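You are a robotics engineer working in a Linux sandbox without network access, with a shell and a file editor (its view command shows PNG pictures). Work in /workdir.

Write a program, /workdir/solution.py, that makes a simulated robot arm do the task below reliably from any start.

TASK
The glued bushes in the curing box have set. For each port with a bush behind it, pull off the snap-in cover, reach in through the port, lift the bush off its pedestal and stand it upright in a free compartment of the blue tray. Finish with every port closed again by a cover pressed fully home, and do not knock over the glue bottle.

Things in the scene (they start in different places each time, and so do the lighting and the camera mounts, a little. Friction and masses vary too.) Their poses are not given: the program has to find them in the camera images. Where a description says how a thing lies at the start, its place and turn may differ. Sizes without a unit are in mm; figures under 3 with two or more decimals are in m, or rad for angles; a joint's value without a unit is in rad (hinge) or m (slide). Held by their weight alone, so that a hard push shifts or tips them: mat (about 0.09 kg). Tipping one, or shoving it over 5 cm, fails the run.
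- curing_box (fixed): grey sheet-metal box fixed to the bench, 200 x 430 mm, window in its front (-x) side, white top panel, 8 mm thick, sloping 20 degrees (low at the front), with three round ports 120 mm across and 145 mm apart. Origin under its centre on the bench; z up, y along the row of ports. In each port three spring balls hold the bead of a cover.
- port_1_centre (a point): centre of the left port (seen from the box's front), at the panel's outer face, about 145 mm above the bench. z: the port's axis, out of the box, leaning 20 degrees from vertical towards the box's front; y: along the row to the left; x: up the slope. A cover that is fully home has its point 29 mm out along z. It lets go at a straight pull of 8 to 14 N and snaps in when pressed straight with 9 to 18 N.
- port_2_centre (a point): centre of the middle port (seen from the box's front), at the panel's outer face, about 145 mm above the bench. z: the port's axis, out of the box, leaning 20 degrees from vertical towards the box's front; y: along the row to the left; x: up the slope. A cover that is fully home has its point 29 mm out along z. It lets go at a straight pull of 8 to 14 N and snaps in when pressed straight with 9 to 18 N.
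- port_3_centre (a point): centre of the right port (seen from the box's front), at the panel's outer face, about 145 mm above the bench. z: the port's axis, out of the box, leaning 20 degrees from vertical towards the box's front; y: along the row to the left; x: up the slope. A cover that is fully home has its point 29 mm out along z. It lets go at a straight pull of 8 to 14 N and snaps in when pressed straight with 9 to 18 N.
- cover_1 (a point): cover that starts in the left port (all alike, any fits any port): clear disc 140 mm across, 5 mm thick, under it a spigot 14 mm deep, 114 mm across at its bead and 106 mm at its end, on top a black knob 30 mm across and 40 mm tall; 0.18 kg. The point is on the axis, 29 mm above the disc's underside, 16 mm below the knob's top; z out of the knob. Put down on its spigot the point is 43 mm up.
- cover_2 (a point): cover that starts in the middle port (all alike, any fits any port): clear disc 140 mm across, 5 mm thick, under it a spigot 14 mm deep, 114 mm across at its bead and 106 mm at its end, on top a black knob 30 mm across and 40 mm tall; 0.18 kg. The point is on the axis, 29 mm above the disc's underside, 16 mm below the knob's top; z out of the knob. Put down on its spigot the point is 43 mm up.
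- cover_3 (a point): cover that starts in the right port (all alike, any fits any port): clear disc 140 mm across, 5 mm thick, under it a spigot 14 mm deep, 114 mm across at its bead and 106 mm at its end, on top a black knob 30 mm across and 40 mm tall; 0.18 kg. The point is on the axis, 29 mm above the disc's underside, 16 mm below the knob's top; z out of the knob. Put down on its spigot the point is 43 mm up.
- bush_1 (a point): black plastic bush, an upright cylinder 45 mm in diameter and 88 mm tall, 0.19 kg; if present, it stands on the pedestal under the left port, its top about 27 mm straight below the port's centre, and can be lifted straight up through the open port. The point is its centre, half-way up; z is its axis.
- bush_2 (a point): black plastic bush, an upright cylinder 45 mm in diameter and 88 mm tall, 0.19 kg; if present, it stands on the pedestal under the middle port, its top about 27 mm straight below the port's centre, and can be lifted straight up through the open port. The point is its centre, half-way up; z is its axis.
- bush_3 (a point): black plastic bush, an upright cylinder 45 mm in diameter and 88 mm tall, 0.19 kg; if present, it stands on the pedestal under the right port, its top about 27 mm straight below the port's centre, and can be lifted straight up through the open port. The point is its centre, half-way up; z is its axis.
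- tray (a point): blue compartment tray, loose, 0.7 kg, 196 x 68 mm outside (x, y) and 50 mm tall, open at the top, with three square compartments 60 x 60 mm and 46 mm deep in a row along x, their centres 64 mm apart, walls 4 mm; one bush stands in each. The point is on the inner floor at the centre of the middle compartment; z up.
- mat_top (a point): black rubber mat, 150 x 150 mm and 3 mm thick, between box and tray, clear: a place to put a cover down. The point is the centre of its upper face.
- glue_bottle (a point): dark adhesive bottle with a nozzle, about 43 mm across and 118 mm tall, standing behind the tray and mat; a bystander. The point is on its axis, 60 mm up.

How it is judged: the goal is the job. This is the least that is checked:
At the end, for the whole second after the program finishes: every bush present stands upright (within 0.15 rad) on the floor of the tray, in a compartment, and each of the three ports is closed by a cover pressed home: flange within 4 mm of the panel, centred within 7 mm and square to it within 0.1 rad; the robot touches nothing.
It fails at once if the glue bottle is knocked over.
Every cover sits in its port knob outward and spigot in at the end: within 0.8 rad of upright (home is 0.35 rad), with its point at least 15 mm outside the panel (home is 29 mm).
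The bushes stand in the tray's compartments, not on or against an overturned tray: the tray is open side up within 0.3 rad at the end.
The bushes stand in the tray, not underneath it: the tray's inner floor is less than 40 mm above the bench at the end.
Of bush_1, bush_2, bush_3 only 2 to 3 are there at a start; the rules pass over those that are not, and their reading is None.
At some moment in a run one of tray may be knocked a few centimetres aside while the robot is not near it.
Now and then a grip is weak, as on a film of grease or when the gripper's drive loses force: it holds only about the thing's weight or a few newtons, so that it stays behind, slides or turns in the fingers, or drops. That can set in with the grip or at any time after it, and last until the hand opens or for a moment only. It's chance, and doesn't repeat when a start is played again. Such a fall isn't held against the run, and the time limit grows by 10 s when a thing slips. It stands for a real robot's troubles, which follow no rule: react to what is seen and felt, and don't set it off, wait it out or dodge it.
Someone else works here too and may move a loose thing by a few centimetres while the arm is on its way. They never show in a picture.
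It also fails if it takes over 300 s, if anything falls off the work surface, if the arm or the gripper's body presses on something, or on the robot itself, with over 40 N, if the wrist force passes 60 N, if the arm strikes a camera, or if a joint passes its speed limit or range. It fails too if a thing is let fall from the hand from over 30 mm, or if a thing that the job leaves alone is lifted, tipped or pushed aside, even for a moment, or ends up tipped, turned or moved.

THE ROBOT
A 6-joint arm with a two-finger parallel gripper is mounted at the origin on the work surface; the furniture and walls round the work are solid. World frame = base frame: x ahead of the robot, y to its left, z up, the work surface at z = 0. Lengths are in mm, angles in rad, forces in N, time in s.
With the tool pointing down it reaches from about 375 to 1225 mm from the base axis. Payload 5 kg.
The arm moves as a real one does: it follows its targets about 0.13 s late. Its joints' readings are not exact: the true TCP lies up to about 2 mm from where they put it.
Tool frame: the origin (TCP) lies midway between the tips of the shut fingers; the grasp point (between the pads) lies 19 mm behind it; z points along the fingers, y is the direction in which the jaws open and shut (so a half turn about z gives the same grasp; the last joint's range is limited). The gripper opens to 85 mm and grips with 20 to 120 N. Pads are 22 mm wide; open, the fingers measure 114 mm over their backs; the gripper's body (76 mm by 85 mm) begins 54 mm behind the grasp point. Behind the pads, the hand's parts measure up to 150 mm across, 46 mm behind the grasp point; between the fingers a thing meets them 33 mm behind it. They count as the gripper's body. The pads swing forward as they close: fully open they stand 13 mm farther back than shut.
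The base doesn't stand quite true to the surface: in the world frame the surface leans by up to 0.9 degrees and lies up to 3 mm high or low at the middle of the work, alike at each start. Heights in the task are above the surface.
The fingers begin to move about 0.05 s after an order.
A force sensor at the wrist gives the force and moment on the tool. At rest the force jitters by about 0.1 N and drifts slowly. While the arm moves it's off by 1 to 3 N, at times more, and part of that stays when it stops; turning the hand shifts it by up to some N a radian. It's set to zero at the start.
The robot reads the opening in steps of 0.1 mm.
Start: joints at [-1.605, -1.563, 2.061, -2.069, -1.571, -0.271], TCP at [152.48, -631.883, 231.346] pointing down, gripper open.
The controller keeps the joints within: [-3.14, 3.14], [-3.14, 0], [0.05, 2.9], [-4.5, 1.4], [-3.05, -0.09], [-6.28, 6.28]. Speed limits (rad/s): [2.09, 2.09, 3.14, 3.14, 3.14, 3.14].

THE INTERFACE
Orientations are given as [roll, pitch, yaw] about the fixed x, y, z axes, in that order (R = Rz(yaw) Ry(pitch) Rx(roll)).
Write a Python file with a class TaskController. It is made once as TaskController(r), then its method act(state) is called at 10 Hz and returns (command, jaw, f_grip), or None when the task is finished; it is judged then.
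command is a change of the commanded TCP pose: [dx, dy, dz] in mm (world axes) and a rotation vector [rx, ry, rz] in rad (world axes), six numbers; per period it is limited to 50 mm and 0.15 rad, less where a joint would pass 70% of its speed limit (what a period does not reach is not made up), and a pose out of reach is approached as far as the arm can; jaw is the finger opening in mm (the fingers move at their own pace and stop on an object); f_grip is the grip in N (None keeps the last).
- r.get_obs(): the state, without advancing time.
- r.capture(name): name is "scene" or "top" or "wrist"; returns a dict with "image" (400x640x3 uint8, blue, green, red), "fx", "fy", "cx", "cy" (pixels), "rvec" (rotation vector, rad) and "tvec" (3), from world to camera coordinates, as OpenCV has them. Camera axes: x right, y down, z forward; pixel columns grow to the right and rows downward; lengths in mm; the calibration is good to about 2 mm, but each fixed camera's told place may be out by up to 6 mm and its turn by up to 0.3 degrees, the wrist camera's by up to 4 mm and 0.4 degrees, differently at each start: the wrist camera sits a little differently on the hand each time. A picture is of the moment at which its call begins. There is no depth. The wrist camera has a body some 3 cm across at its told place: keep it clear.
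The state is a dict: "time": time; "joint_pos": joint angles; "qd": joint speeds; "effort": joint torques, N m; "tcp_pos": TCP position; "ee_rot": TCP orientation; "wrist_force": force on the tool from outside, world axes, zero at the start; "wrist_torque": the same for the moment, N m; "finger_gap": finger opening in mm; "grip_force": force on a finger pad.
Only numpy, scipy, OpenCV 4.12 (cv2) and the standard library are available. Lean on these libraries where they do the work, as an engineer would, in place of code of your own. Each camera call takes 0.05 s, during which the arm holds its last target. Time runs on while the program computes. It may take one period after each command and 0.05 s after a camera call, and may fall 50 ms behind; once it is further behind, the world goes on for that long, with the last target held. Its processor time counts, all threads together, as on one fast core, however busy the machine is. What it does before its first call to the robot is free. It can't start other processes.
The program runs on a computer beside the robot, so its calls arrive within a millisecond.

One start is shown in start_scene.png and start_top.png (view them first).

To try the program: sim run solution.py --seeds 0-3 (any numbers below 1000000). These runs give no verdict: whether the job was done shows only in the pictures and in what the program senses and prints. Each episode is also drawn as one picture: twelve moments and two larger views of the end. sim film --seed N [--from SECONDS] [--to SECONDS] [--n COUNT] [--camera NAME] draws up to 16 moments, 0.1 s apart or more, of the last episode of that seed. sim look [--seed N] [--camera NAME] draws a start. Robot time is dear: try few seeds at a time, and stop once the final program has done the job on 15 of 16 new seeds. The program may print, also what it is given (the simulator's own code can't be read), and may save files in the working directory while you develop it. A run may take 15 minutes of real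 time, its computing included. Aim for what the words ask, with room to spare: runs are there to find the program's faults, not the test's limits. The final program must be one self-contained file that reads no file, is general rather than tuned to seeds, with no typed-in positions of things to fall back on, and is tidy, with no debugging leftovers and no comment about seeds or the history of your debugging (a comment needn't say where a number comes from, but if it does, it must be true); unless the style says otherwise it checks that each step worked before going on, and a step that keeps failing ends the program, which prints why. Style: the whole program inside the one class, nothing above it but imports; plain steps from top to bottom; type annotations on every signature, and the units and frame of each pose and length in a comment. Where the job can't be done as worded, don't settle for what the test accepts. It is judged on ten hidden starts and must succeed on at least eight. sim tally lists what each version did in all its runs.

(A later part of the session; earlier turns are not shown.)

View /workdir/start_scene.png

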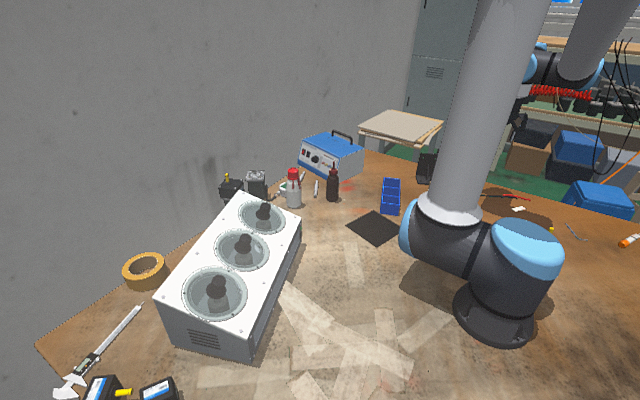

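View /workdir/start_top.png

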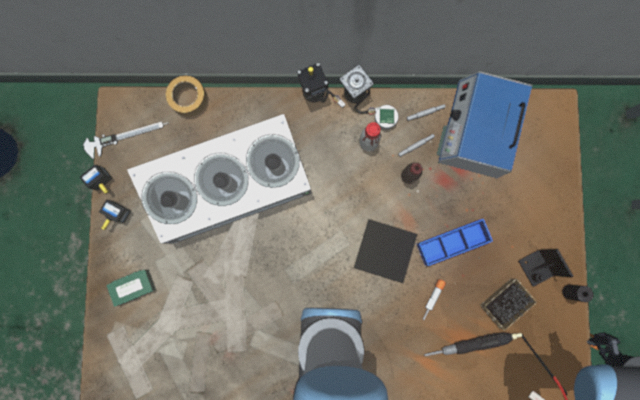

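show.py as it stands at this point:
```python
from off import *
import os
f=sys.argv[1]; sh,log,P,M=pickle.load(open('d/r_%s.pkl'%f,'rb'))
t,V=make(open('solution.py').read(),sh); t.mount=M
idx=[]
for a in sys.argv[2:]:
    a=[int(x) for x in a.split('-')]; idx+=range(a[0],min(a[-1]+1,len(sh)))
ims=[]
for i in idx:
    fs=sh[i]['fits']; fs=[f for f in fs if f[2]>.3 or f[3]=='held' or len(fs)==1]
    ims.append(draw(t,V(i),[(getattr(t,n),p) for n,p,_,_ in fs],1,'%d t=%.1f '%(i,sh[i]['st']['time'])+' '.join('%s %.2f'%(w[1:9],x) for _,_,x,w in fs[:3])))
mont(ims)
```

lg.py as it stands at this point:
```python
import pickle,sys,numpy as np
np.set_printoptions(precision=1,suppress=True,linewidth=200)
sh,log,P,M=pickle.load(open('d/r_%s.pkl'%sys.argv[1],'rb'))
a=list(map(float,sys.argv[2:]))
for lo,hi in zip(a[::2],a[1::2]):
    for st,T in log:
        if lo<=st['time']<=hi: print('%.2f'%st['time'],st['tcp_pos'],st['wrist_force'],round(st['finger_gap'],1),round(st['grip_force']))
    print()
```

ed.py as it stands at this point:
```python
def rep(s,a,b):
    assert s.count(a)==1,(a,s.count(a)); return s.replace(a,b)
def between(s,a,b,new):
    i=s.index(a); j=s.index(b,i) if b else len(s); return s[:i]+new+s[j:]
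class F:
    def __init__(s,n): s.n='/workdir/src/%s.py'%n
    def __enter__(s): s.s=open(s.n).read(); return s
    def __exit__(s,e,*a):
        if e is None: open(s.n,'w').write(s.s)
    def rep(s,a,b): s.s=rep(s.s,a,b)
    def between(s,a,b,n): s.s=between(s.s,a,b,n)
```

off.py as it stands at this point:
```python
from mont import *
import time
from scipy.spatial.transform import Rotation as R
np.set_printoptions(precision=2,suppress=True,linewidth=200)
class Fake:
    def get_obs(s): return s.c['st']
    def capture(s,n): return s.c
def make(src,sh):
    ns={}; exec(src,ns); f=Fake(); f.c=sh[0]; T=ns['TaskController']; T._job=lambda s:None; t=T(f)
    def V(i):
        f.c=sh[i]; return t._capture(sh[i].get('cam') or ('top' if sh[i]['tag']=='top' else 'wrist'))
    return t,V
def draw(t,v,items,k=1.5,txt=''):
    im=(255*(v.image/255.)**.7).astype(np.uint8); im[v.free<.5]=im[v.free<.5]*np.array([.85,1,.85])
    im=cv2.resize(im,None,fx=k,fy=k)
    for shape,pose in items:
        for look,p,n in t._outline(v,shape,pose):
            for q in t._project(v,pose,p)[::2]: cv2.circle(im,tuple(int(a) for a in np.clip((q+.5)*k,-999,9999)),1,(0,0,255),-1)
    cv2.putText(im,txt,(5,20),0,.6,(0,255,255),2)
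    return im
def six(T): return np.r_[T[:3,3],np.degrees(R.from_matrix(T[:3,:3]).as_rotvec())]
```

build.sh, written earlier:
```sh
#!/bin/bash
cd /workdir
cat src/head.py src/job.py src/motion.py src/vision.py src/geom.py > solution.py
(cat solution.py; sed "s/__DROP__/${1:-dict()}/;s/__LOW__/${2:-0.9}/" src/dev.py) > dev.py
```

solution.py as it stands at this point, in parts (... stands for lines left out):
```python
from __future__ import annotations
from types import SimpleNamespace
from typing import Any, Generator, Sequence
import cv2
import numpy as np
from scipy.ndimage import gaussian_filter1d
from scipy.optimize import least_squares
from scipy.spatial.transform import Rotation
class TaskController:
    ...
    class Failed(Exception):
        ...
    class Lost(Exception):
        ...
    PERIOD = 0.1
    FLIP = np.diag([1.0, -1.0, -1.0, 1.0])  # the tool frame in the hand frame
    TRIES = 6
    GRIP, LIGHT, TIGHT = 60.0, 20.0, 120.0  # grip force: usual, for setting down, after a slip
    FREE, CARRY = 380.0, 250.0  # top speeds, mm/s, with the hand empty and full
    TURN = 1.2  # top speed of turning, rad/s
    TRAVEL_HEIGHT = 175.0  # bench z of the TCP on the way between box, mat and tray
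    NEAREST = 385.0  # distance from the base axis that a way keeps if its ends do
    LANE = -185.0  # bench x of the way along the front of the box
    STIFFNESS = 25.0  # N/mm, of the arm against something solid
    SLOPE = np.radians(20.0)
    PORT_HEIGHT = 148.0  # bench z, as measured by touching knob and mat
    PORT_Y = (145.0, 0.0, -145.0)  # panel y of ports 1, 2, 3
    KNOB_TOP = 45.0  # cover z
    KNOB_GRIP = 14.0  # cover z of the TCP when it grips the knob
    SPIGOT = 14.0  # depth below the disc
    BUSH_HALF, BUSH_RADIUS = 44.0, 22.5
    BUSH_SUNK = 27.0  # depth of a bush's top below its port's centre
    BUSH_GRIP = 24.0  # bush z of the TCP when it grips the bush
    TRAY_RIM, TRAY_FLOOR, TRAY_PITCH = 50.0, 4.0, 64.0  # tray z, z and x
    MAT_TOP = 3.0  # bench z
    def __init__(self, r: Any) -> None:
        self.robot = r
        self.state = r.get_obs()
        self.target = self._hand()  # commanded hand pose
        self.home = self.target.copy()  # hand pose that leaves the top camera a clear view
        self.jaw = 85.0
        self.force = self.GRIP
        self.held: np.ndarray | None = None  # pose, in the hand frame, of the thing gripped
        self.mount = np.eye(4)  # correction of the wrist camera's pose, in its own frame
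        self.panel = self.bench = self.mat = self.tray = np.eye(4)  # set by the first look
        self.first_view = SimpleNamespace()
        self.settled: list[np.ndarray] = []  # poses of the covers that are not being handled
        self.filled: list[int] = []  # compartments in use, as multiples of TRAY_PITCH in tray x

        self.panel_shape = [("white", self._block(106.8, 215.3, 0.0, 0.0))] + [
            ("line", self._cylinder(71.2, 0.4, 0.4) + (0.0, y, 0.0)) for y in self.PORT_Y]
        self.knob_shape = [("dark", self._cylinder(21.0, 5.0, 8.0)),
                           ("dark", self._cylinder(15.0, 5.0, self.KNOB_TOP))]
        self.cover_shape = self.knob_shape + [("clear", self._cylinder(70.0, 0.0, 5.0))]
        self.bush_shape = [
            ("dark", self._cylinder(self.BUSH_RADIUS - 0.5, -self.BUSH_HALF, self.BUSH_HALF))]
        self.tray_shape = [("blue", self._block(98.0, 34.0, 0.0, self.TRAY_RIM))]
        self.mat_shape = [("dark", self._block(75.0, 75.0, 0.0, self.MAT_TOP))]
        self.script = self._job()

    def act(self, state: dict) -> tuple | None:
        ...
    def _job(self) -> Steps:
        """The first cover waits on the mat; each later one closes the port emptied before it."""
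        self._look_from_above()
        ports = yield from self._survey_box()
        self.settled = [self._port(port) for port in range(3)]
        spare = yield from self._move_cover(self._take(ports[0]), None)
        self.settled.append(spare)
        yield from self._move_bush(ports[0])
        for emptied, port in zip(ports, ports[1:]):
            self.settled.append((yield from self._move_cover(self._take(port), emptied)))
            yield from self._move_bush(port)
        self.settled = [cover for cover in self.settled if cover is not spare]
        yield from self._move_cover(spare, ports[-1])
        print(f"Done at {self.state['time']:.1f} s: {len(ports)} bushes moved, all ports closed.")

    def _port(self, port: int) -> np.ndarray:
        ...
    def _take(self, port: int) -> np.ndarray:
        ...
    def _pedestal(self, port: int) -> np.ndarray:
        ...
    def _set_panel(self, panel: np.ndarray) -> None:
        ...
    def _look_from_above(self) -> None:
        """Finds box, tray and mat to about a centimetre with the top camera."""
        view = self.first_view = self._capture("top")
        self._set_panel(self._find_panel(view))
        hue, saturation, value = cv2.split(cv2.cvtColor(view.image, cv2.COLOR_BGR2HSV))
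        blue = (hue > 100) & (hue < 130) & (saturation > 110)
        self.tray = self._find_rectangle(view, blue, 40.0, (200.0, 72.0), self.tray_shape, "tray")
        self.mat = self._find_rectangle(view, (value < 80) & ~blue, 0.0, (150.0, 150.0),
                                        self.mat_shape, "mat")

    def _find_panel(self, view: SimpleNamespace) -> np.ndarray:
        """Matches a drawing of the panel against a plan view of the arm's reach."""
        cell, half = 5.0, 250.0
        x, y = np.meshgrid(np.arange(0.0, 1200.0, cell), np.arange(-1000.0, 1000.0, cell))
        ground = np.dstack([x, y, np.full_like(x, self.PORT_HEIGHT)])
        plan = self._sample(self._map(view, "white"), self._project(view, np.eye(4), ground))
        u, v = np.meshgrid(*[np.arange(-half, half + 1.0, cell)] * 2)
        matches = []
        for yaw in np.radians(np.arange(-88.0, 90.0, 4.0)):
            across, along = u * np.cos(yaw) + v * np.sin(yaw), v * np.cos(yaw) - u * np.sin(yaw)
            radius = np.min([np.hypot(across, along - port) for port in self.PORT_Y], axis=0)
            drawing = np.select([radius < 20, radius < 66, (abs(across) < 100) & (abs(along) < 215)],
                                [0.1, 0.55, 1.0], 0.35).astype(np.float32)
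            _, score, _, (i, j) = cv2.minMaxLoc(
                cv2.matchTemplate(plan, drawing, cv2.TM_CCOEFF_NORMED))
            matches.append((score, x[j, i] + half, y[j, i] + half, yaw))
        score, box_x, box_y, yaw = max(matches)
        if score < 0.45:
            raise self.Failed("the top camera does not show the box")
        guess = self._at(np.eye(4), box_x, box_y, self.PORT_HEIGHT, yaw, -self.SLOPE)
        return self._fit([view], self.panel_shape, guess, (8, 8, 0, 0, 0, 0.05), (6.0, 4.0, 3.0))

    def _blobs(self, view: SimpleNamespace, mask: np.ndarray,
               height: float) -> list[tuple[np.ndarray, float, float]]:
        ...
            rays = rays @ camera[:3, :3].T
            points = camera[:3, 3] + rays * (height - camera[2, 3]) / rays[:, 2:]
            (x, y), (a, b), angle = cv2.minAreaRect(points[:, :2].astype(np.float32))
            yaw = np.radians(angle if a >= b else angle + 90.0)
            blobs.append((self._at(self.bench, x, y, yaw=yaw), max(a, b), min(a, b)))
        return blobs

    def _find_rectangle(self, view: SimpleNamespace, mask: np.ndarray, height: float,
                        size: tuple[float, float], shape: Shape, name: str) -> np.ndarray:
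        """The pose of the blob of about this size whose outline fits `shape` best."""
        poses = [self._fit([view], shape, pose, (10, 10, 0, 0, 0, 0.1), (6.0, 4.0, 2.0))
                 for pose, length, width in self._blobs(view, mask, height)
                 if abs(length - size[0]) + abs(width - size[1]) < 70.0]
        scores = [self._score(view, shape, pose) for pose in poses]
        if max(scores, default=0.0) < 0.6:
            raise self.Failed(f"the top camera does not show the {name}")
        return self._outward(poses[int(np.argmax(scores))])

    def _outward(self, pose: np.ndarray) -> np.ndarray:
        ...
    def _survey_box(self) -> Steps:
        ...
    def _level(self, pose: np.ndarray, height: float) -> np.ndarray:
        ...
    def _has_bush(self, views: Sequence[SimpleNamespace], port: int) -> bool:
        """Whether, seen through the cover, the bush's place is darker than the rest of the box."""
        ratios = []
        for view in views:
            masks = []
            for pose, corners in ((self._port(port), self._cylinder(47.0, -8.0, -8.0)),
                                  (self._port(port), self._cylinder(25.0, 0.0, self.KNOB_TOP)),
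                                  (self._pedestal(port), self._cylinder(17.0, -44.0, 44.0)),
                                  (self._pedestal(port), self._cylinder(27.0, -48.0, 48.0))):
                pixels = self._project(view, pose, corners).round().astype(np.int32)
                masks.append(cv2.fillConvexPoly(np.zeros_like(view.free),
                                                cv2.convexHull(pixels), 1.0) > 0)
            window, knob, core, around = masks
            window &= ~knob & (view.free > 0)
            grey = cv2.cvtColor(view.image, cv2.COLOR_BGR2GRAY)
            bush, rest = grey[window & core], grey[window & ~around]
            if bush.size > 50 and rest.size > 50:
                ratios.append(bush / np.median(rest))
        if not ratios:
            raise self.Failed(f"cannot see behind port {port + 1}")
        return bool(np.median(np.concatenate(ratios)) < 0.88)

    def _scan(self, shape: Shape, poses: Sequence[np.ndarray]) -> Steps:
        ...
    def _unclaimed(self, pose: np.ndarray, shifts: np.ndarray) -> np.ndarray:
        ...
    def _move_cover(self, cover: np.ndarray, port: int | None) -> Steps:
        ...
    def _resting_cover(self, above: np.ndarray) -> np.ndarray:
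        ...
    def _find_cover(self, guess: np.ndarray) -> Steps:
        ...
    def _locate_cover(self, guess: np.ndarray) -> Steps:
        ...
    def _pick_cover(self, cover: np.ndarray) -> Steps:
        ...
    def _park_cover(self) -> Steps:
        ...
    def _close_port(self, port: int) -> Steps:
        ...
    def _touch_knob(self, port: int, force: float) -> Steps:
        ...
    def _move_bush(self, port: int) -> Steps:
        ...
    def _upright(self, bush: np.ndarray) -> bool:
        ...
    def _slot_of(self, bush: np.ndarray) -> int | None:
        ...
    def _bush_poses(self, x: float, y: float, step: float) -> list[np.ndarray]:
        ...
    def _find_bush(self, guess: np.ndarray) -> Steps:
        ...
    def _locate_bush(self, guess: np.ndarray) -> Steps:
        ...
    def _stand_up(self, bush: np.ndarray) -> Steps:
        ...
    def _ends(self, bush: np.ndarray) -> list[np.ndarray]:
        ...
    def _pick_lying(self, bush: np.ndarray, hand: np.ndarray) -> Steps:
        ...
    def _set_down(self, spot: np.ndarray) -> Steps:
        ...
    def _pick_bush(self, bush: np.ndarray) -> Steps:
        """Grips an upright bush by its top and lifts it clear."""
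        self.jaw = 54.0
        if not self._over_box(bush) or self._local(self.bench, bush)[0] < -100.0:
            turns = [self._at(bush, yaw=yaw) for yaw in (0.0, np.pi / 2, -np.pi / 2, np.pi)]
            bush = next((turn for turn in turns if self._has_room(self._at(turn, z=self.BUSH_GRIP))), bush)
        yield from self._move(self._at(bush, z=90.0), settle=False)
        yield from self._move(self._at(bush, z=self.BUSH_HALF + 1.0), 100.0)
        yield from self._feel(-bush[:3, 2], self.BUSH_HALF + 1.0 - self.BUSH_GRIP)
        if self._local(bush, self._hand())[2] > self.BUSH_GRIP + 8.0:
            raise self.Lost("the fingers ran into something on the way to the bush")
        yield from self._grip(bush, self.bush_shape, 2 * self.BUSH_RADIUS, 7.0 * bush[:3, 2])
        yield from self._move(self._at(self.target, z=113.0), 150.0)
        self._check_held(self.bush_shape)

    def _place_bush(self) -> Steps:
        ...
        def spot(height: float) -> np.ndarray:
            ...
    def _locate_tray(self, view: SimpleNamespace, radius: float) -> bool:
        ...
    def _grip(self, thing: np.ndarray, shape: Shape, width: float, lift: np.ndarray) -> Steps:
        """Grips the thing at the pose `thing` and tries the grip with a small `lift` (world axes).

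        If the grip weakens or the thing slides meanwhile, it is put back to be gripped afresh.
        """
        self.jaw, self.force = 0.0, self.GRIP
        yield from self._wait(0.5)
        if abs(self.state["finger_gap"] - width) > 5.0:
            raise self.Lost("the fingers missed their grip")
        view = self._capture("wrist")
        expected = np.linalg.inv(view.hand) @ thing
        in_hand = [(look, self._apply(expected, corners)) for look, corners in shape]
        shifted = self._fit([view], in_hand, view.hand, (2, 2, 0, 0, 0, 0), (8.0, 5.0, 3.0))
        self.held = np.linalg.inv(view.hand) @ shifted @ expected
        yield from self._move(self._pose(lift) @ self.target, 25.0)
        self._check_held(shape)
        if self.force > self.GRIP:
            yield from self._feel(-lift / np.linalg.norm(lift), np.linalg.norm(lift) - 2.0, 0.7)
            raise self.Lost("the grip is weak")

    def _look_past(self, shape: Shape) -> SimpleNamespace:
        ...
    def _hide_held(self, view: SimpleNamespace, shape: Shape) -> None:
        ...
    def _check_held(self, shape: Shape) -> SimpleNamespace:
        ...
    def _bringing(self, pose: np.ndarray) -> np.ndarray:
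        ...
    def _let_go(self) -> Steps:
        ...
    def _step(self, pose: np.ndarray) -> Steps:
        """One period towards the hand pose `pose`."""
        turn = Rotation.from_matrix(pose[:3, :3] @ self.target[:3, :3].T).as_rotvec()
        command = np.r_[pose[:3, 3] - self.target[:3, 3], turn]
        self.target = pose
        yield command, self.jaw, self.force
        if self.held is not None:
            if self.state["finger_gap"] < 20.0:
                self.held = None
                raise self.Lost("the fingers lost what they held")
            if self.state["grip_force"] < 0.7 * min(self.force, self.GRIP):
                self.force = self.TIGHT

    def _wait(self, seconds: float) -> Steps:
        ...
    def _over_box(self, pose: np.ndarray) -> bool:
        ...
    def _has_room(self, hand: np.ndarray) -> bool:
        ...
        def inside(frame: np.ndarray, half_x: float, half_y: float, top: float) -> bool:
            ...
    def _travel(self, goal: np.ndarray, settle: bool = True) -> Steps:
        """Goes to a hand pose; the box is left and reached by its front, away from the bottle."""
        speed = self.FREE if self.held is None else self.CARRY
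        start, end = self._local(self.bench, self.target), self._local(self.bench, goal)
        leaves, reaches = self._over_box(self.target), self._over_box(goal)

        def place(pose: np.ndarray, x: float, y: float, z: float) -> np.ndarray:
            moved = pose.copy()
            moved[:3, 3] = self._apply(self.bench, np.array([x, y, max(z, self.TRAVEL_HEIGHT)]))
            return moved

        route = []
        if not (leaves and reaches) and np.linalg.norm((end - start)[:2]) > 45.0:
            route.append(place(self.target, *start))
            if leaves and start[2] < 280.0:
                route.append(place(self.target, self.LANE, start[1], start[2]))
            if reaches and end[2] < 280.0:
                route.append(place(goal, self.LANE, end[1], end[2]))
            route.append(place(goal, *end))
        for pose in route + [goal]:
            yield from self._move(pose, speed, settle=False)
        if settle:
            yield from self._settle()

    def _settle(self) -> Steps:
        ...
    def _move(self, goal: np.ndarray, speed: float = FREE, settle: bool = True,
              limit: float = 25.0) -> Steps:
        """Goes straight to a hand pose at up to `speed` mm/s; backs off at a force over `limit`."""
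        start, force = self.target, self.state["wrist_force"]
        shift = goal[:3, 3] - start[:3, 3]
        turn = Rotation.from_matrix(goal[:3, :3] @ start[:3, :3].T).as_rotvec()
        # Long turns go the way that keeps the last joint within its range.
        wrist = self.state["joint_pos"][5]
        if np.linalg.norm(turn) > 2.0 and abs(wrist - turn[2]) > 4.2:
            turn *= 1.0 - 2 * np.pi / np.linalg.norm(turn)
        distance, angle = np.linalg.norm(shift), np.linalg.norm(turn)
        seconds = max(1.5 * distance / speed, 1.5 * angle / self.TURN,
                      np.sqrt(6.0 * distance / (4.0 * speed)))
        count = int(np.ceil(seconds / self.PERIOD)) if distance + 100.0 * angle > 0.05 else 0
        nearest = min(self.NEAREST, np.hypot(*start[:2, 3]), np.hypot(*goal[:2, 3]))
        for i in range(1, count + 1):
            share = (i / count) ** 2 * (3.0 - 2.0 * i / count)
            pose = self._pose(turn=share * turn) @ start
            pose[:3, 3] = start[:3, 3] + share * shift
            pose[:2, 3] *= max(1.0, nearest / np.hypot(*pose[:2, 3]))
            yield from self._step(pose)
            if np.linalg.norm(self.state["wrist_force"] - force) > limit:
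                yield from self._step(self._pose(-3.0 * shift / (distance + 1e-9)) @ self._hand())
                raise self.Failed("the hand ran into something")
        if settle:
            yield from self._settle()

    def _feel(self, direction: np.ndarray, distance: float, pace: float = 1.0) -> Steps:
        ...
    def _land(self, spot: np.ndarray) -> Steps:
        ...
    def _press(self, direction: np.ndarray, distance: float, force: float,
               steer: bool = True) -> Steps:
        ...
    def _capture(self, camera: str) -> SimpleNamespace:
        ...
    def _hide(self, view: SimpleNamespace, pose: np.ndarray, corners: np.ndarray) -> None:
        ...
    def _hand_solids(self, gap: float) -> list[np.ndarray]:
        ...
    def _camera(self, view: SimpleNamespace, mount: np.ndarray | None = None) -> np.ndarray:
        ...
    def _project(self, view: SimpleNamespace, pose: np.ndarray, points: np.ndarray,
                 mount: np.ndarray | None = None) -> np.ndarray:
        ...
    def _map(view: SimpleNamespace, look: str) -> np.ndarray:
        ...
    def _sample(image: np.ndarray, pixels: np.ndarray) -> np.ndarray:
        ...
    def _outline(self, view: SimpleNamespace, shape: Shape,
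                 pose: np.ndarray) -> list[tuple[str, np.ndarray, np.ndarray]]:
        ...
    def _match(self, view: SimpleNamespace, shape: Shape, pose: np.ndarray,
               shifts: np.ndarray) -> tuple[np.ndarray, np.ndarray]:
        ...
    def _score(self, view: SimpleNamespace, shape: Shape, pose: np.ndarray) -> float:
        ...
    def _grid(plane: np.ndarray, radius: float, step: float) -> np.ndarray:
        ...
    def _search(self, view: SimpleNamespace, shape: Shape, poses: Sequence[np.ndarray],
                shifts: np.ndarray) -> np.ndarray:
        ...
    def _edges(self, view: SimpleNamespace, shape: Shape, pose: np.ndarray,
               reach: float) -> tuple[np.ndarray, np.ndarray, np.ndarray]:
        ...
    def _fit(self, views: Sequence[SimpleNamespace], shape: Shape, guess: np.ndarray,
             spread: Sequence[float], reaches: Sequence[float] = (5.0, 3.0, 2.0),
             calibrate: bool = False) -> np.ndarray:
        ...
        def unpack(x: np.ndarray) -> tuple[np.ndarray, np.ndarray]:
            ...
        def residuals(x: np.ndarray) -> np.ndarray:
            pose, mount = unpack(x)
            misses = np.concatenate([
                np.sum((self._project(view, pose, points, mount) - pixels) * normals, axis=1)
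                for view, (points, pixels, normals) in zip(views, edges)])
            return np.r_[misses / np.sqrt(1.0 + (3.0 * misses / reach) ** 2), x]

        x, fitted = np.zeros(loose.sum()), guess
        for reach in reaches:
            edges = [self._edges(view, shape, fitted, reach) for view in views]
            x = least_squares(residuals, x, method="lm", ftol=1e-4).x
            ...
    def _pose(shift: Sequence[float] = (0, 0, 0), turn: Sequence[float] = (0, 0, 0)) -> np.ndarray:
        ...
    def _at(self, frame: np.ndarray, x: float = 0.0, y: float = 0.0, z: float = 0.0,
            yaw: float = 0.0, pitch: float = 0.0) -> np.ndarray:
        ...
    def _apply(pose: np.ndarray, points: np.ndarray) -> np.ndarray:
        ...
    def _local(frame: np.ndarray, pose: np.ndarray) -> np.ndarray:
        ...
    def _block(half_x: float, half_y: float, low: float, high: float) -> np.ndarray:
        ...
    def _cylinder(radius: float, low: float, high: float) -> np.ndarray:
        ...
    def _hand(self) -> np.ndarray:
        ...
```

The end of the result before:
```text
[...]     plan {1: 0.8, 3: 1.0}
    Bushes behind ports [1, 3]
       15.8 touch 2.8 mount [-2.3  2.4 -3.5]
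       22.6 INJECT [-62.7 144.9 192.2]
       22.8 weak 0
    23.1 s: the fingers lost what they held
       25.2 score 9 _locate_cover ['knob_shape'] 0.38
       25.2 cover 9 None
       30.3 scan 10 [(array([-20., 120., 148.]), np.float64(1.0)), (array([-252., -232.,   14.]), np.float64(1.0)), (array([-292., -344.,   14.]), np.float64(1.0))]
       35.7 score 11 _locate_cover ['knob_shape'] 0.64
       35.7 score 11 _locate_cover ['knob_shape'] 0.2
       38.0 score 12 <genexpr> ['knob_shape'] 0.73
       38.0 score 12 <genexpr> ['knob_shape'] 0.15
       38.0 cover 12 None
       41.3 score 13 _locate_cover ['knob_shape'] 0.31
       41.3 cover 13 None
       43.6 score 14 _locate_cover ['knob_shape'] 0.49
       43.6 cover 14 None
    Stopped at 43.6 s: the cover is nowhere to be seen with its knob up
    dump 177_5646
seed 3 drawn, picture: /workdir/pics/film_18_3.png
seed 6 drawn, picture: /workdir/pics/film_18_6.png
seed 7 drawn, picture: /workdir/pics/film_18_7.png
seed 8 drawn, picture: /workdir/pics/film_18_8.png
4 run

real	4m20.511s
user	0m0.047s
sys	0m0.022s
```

```bash
cd /workdir; python3 show.py 91_5495 9-11; cp pics/a.png pics/b1.png; python3 show.py 177_5646 9-11;  cp pics/a.png pics/b2.png; python3 show.py 37_5475 21-23; cp pics/a.png pics/b3.png; python3 show.py 202_5509 22-24; python3 -c "
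import cv2,numpy as np
cv2.imwrite('pics/a.png',np.vstack([cv2.imread('pics/%s.png'%n) for n in ('b1','b2','b3','a')]))"; python3 lg.py 202_5509 73.5 77;  python3 lg.py 37_5475 50.5 53
```

View /workdir/pics/a.png

```text
73.58 [546.7 266.5 185.8] [-1.3 -1.5 -1.2] 28.4 60
73.68 [538.6 285.6 185.6] [ 0.4 -0.8 -1. ] 28.4 60
73.78 [530.4 305.2 185.4] [-0.5 -0.2 -1.3] 32.1 0
73.88 [522.7 323.4 185.4] [-0.7 -0.9 -0.9] 32.4 0
73.98 [516.1 338.9 185.2] [-0.9  2.5 -3.5] 26.8 23
74.08 [511.5 349.9 185.3] [ 0.5 -1.   2.2] 20.2 111
74.18 [509.7 355.5 185.9] [ 3.7 -3.7  8.7] 20.1 122
74.28 [509.3 357.  186.2] [ 4.4 -5.1  9.7] 20.1 123
74.38 [509.2 357.3 186.3] [ 3.9 -5.6  9.6] 20.1 123
74.48 [509.2 357.4 186.3] [ 3.9 -5.8  9.8] 20.1 123
74.58 [509.2 357.4 186.3] [ 3.9 -5.6  9.7] 20.1 123
74.68 [509.2 357.4 186.3] [ 3.8 -5.6  9.8] 20.1 123
74.78 [509.2 357.4 186.3] [ 3.7 -5.6  9.9] 20.1 123
74.88 [509.2 357.4 186.2] [ 4.2 -5.8 10.9] 20.1 124
74.98 [509.1 357.4 186.1] [ 5.8 -6.9 13.4] 20.1 124
75.08 [509.  357.4 186. ] [ 7.  -7.7 15.6] 20.1 125
75.18 [508.9 357.5 186. ] [ 7.2 -7.7 15.9] 20.1 125
75.28 [508.9 357.5 185.9] [ 7.3 -7.8 15.8] 20.1 125
75.38 [508.9 357.4 185.9] [ 7.1 -8.  16. ] 20.1 125
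75.48 [508.9 357.4 185.9] [ 7.2 -8.  15.9] 20.1 125
75.58 [508.9 357.4 185.9] [ 7.2 -8.  15.8] 20.1 125
75.68 [508.9 357.4 185.9] [ 7.3 -7.8 15.8] 20.1 125
75.78 [508.9 357.5 185.9] [ 7.5 -8.2 16.5] 20.1 125
75.88 [508.8 357.4 185.8] [ 8.6 -9.  18.8] 20.1 126
75.98 [508.7 357.4 185.7] [ 9.3 -9.8 20.4] 20.1 126
76.08 [508.7 357.4 185.7] [ 9.4 -9.9 20.4] 20.1 126
76.18 [508.7 357.4 185.7] [  9.6 -10.   20.6] 20.1 126
76.28 [508.7 357.4 185.7] [ 9.5 -9.9 20.7] 20.1 126
76.43 [508.8 357.5 185.6] [  9.5 -10.3  21.5] 20.1 126
76.53 [509.5 357.6 185.1] [ 11.9 -12.5  27.1] 20.1 128
76.63 [510.9 357.9 183.8] [ 11.9 -15.2  37.2] 20.1 131
76.73 [512.8 358.4 181.8] [ 13.1 -21.6  49.9] 20.2 137
76.83 [514.3 358.4 180.7] [ 14.4 -22.3  41.8] 20.2 139

50.50 [549.3 404.4  93.3] [-0.5  0.3  0.3] 48.1 0
50.60 [549.7 404.6  93.6] [0.1 0.9 4.3] 42.8 61
50.70 [549.7 404.6  93.6] [0.  0.8 3.8] 42.8 61
50.80 [549.7 404.6  93.6] [-0.2  0.8  4. ] 42.8 61
50.90 [549.7 404.6  93.6] [-0.3  0.9  4. ] 42.8 61
51.05 [549.7 404.5  93.6] [0.3 0.7 3. ] 42.8 61
51.15 [549.5 404.4  93.7] [-0.5 -0.1 -1.5] 42.7 61
51.25 [549.2 404.4  94.3] [-0.8  0.3 -2.1] 42.7 61
51.35 [549.2 404.4  95.5] [-0.3  0.1 -2.5] 42.7 61
51.45 [549.2 404.4  96.9] [-0.9  0.4 -2.6] 42.7 61
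51.55 [549.2 404.4  98.3] [-1.2  0.1 -2. ] 42.7 61
51.65 [549.3 404.5  99.3] [-0.5  0.2 -1.8] 42.7 61
51.75 [549.3 404.5  99.9] [-0.5  0.1 -1.7] 43.6 29
51.85 [549.3 404.5 100. ] [-0.5  0.1 -2. ] 43.7 27
51.95 [549.3 404.4 100.1] [-0.5  0.1 -1.9] 43.7 27
52.05 [549.3 404.4 100.1] [-0.4  0.  -1.7] 43.7 27
52.20 [549.3 404.5 100. ] [-0.8  0.4 -2.1] 43.7 27
52.30 [549.3 404.4  99.4] [-0.9  0.1 -1.7] 43.7 27
52.40 [549.3 404.4  98.6] [-1.  -0.2 -1.8] 43.7 27
52.50 [549.2 404.4  97.7] [-0.9 -0.6 -1.7] 43.7 27
52.60 [549.2 404.4  96.9] [-0.9 -0.  -1.6] 43.7 27
52.70 [549.2 404.4  96.1] [-0.5  0.1 -2.1] 43.7 27
52.80 [549.2 404.4  95.3] [-0.7 -0.1 -2.3] 43.7 27
52.90 [549.3 404.4  95.1] [-0.3  0.1 -0.2] 49.5 0
53.00 [549.3 404.4  95.2] [-0.7  0.2 -0.3] 56.0 0
```

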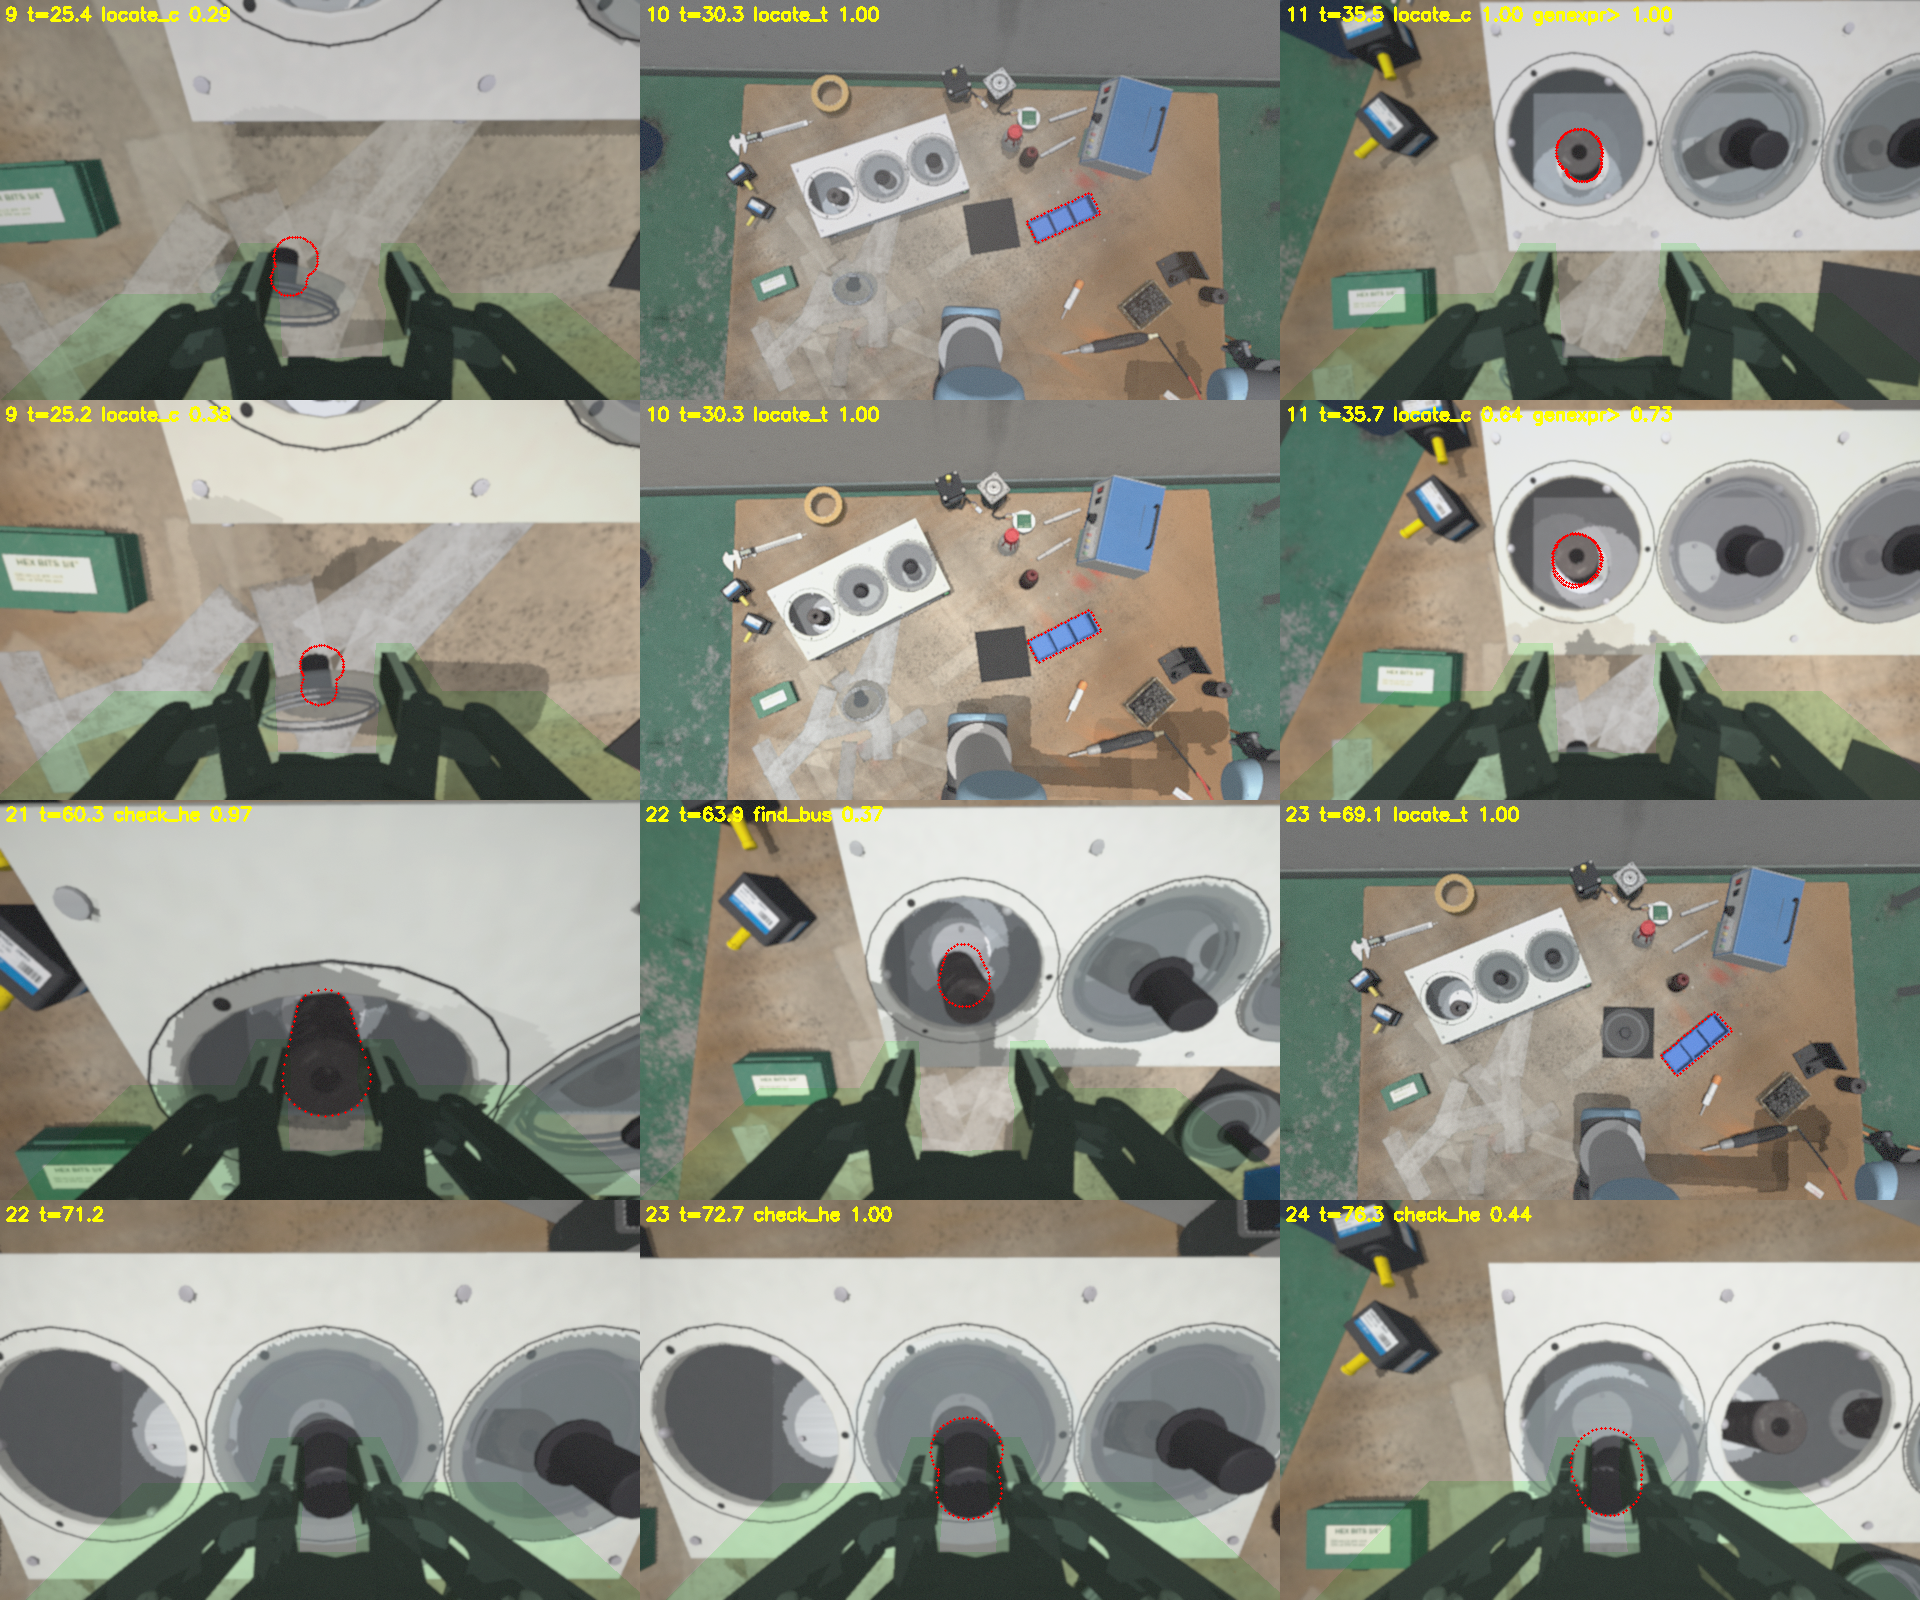

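```bash
cd /workdir; python3 - <<'E'
from ed import *
with F('head') as f:
    f.rep("        self.mount =","        self.width = 0.0  # finger opening at which it was gripped\n        self.mount =")
with F('motion') as f:
    f.rep('self.state["finger_gap"] < 20.0','self.state["finger_gap"] < self.width - 3.0')
with F('job') as f:
    f.rep('''        if abs(self.state["finger_gap"] - width) > 5.0:''','''        self.width = self.state["finger_gap"]
        if abs(self.width - width) > 5.0:''')
    f.rep('''z=113.0), 150.0)
        self._check_held(self.bush_shape)
''','''z=111.0), 200.0, settle=False)
''')
    f.between("        self.tray = self._find_rect","    def _find_panel",'''        dark = [(value < level) & ~blue for level in range(35, 110, 10)]
        self.tray = self._find_rectangle(view, [blue], 40.0, (200.0, 72.0), self.tray_shape, "tray")
        self.mat = self._find_rectangle(view, dark, 0.0, (150.0, 150.0), self.mat_shape, "mat")

''')
    f.rep("view: SimpleNamespace, mask: np.ndarray, height: float,\n                        size","view: SimpleNamespace, masks: Sequence[np.ndarray], height: float,\n                        size")
    f.rep("for pose, length, width in self._blobs(view, mask, height)","for mask in masks for pose, length, width in self._blobs(view, mask, height)")
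    f.rep('''        print(f"Done''','''        yield from self._settle()
        print(f"Done''')
E
./build.sh; mkdir -p looks; for s in $(seq 100 123); do p=$(sim look --seed $s --camera top | sed 's/picture: //'); mv $p looks/$s.png; done
cat > a7.py <<'E'
from off import *
src=open('solution.py').read().replace("return bool(np.median(np.concatenate(ratios)) < 0.88)","return round(float(np.median(np.concatenate(ratios))),2)").replace("        if score < 0.45:","        print(round(score,2),end=' ')\n        if score < 0.45:").replace("        if max(scores, default","        print(np.array(sorted(scores))[::-1][:6],end=' ')\n        if max(scores, default")
for f in glob.glob('d/r_*'):
    sh,log,P,M=pickle.load(open(f,'rb')); t,V=make(src,sh); t.mount=M; t._set_panel(P)
    S=[V(i) for i in(1,2,3,4)]
    print(f,[t._has_bush(S,k) for k in range(3)],np.array([t._score(v,t.panel_shape[:1],P) for v in S]),t._local(t.bench,np.eye(4)),np.degrees(np.arccos(t.bench[2,2])).round(2),t.bench[2,3].round(1))
sh,*_=pickle.load(open('d/r_245_5717.pkl','rb')); ims=[]
for f in sorted(glob.glob('looks/*')):
    sh[0]['image']=cv2.imread(f); t,V=make(src,sh); t._look_from_above()
    print(f,t._local(t.bench,t.mat)[:2].round(),t._local(t.bench,t.tray)[:2].round(),np.hypot(*t.tray[:2,3]).round(),np.hypot(*t.mat[:2,3]).round())
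    ims.append(draw(t,t.first_view,[(t.panel_shape,t.panel),(t.mat_shape,t.mat),(t.tray_shape,t.tray)],1)[60:330,100:540])
mont(ims,n=4)
E
python3 a7.py
```

View /workdir/pics/a.png

```text
d/r_185_5367.pkl [0.79, 0.77, 0.8] [0.98 1.   0.96 0.98] [-659.82   35.56   -2.21] 1.0 -6.1
d/r_222_5751.pkl [1.31, 0.65, 0.76] [0.96 0.98 0.96 0.97] [-661.4   -72.93   -1.74] 0.9 -6.2
d/r_177_5646.pkl [0.77, 1.37, 0.78] [0.96 0.94 0.96 0.96] [-655.12   -4.71   -3.2 ] 1.05 -6.0
d/r_91_5495.pkl [0.7, 0.59, 0.73] [0.96 1.   0.99 0.97] [-642.73  -18.95   -2.59] 0.96 -6.0
d/r_212_5612.pkl [1.35, 0.66, 0.8] [0.97 0.97 0.97 0.92] [-665.26  -66.38   -3.58] 1.02 -6.4
d/r_37_5475.pkl [0.77, 0.72, 0.76] [0.92 0.93 0.89 0.89] [-659.38  -18.55   -3.19] 1.02 -6.1
d/r_305_5551.pkl [1.23, 0.64, 0.74] [1.   0.98 1.   1.  ] [-627.44  -65.84    1.28] 0.86 -6.3
d/r_202_5509.pkl [0.75, 0.72, 0.75] [0.97 0.95 1.   0.94] [-620.8    14.65   -2.51] 0.96 -6.0
d/r_245_5717.pkl [0.7, 1.22, 0.7] [0.98 0.96 1.   0.99] [-641.79  -69.24   -0.84] 0.77 -5.8
0.76 [1.] [1.   1.   1.   1.   0.16 0.15] looks/100.png [-310. -392.] [-338. -611.] 595.0 455.0
0.76 [0.99] [0.98 0.98 0.98 0.98 0.98 0.98] looks/101.png [-278. -252.] [-352. -412.] 510.0 443.0
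0.72 [1.] [1.  1.  1.  1.  1.  0.3] looks/102.png [-300. -327.] [-272. -547.] 641.0 458.0
0.76 [1.] [1.   1.   1.   1.   1.   0.16] looks/103.png [-221. -206.] [-399. -446.] 546.0 485.0
0.75 [1.] [1. 1. 1. 1. 1. 1.] looks/104.png [-332. -310.] [-402. -542.] 627.0 472.0
0.76 [1.] [1. 1. 1. 1. 1. 1.] looks/105.png [-292. -267.] [-356. -432.] 525.0 461.0
0.76 [1.] [1. 1. 1. 1. 1. 1.] looks/106.png [-252. -142.] [-309. -321.] 500.0 447.0
0.8 [1.] [1. 1. 1. 1. 1. 1.] looks/107.png [-198. -201.] [-328. -455.] 581.0 502.0
0.74 [1.] [1. 1. 1. 1. 1. 1.] looks/108.png [-277. -212.] [-399. -467.] 570.0 471.0
0.76 [1.] [1. 1. 1. 1. 1. 1.] looks/109.png [-273. -267.] [-269. -475.] 556.0 421.0
0.71 [1.] [1.  1.  1.  1.  1.  0.3] looks/110.png [-256. -309.] [-259. -522.] 551.0 431.0
0.81 [1.] [1.   1.   1.   1.   1.   0.49] looks/111.png [-310. -361.] [-399. -523.] 607.0 508.0
0.77 [1.] [1. 1. 1. 1. 1. 1.] looks/112.png [-229. -248.] [-362. -341.] 467.0 491.0
0.8 [0.95] [1.   0.99 0.99 0.98 0.98 0.32] looks/113.png [-292. -304.] [-340. -510.] 553.0 454.0
0.78 [1.] [1. 1. 1. 1. 1. 1.] looks/114.png [-250. -252.] [-296. -430.] 553.0 470.0
0.75 [1.] [1. 1. 1. 1. 1. 1.] looks/115.png [-232. -291.] [-354. -493.] 594.0 525.0
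0.77 [] 
Traceback (most recent call last):
  File "/workdir/a7.py", line 9, in <module>
    sh[0]['image']=cv2.imread(f); t,V=make(src,sh); t._look_from_above()
                                                    ~~~~~~~~~~~~~~~~~~^^
  File "<string>", line 138, in _look_from_above
  File "<string>", line 191, in _find_rectangle
TaskController.Failed: the top camera does not show the tray
```

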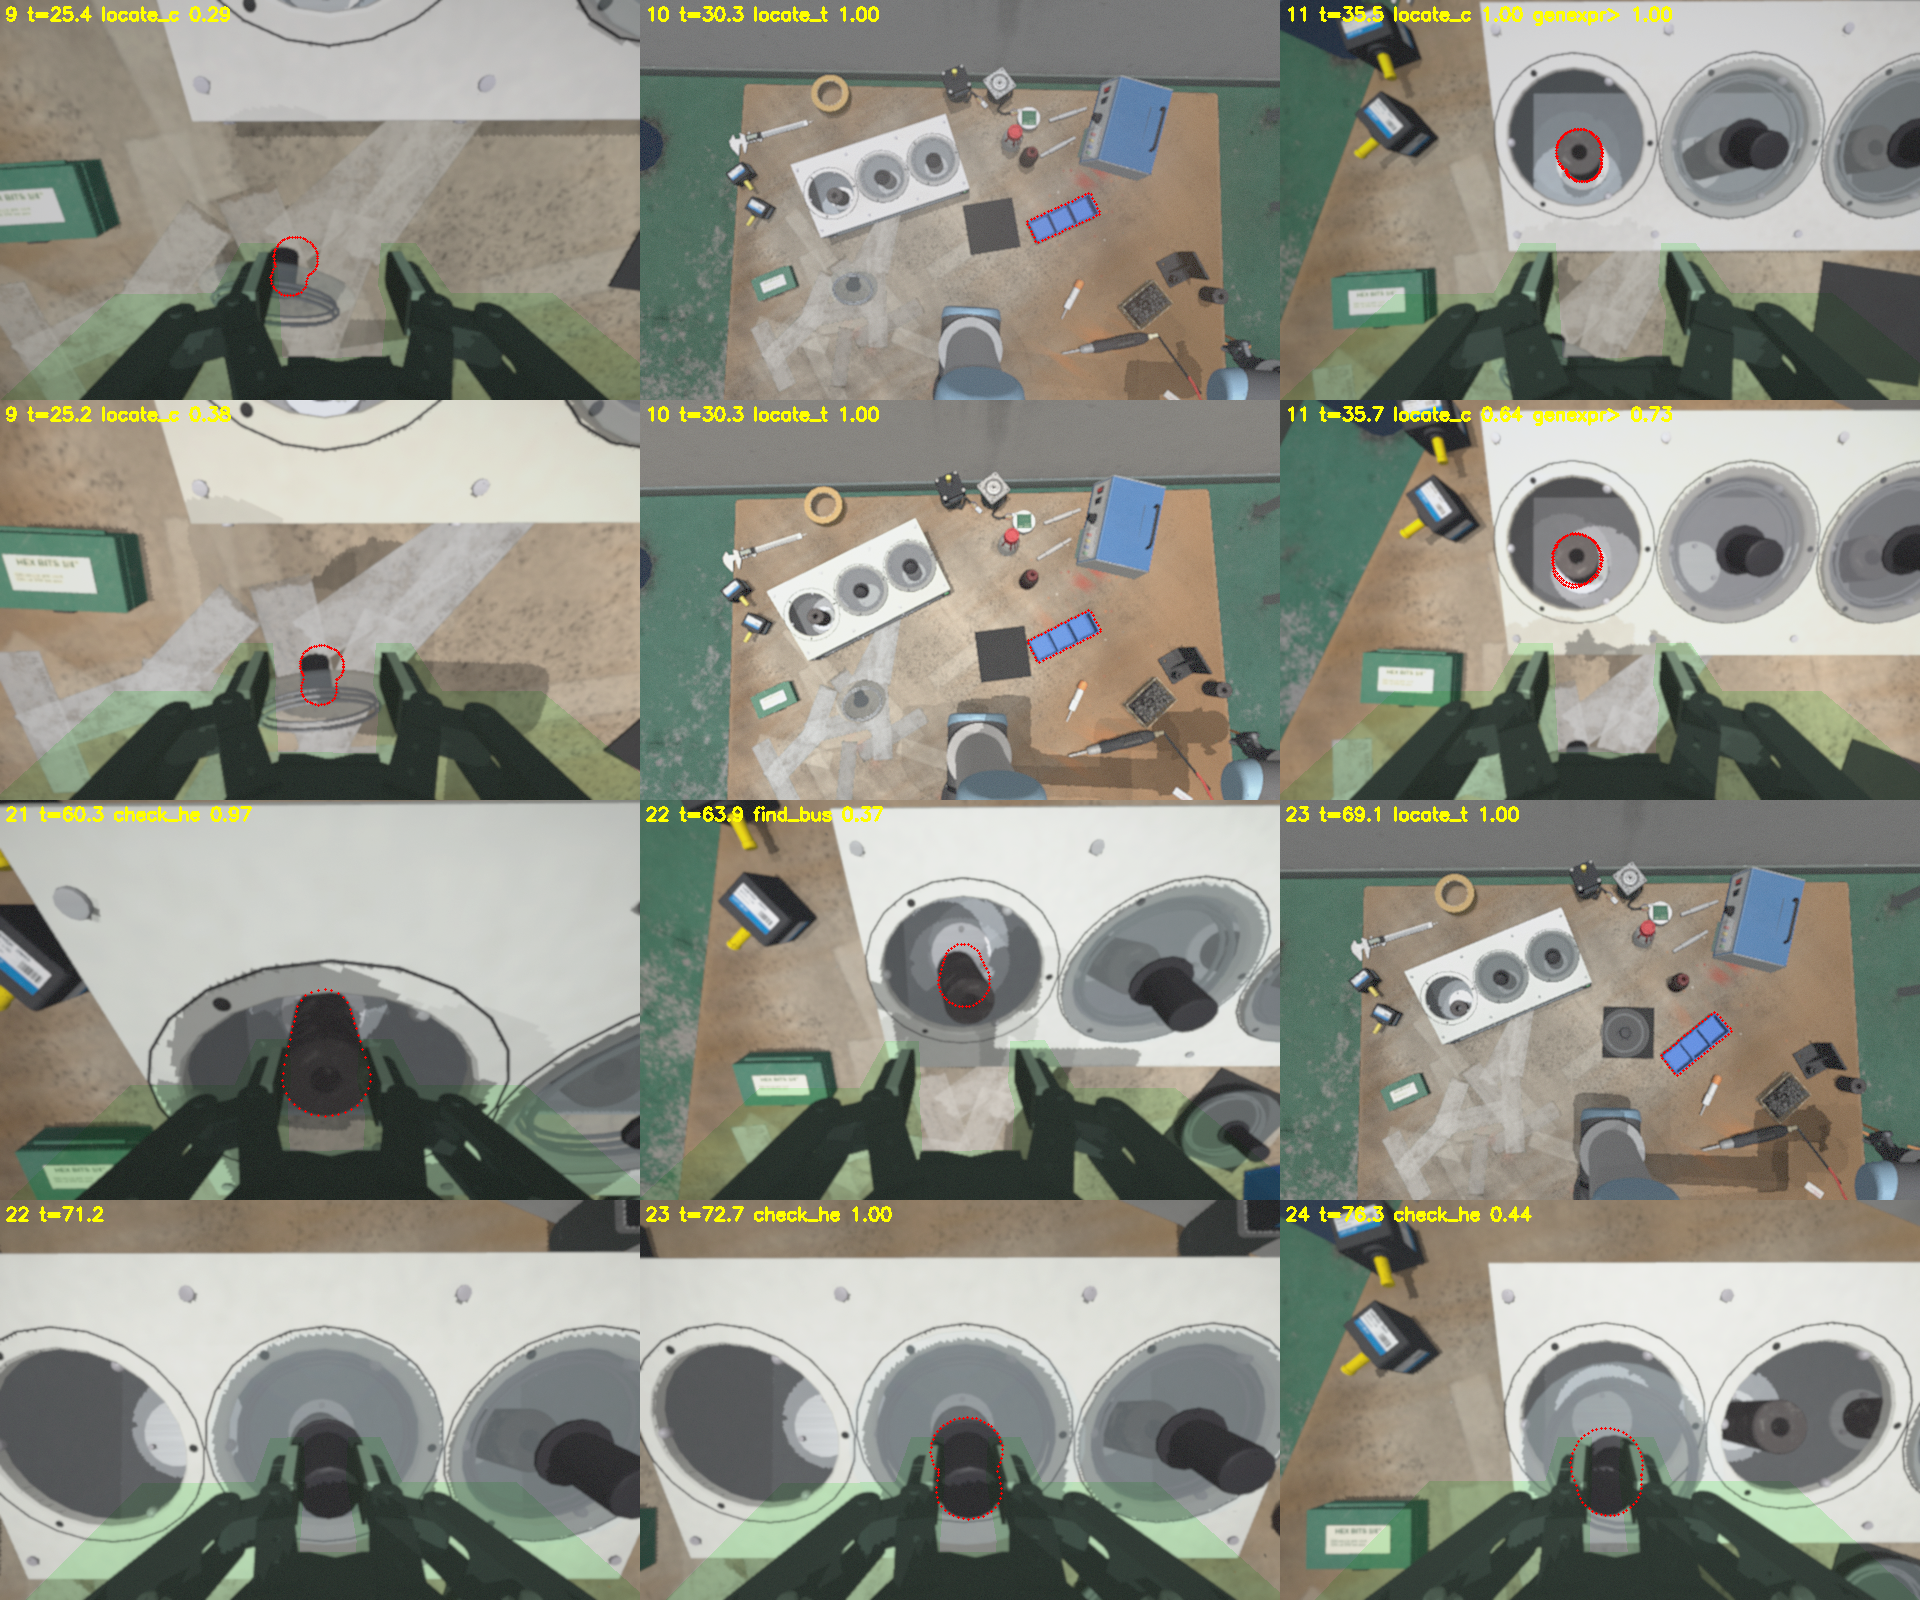

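View /workdir/looks/116.png

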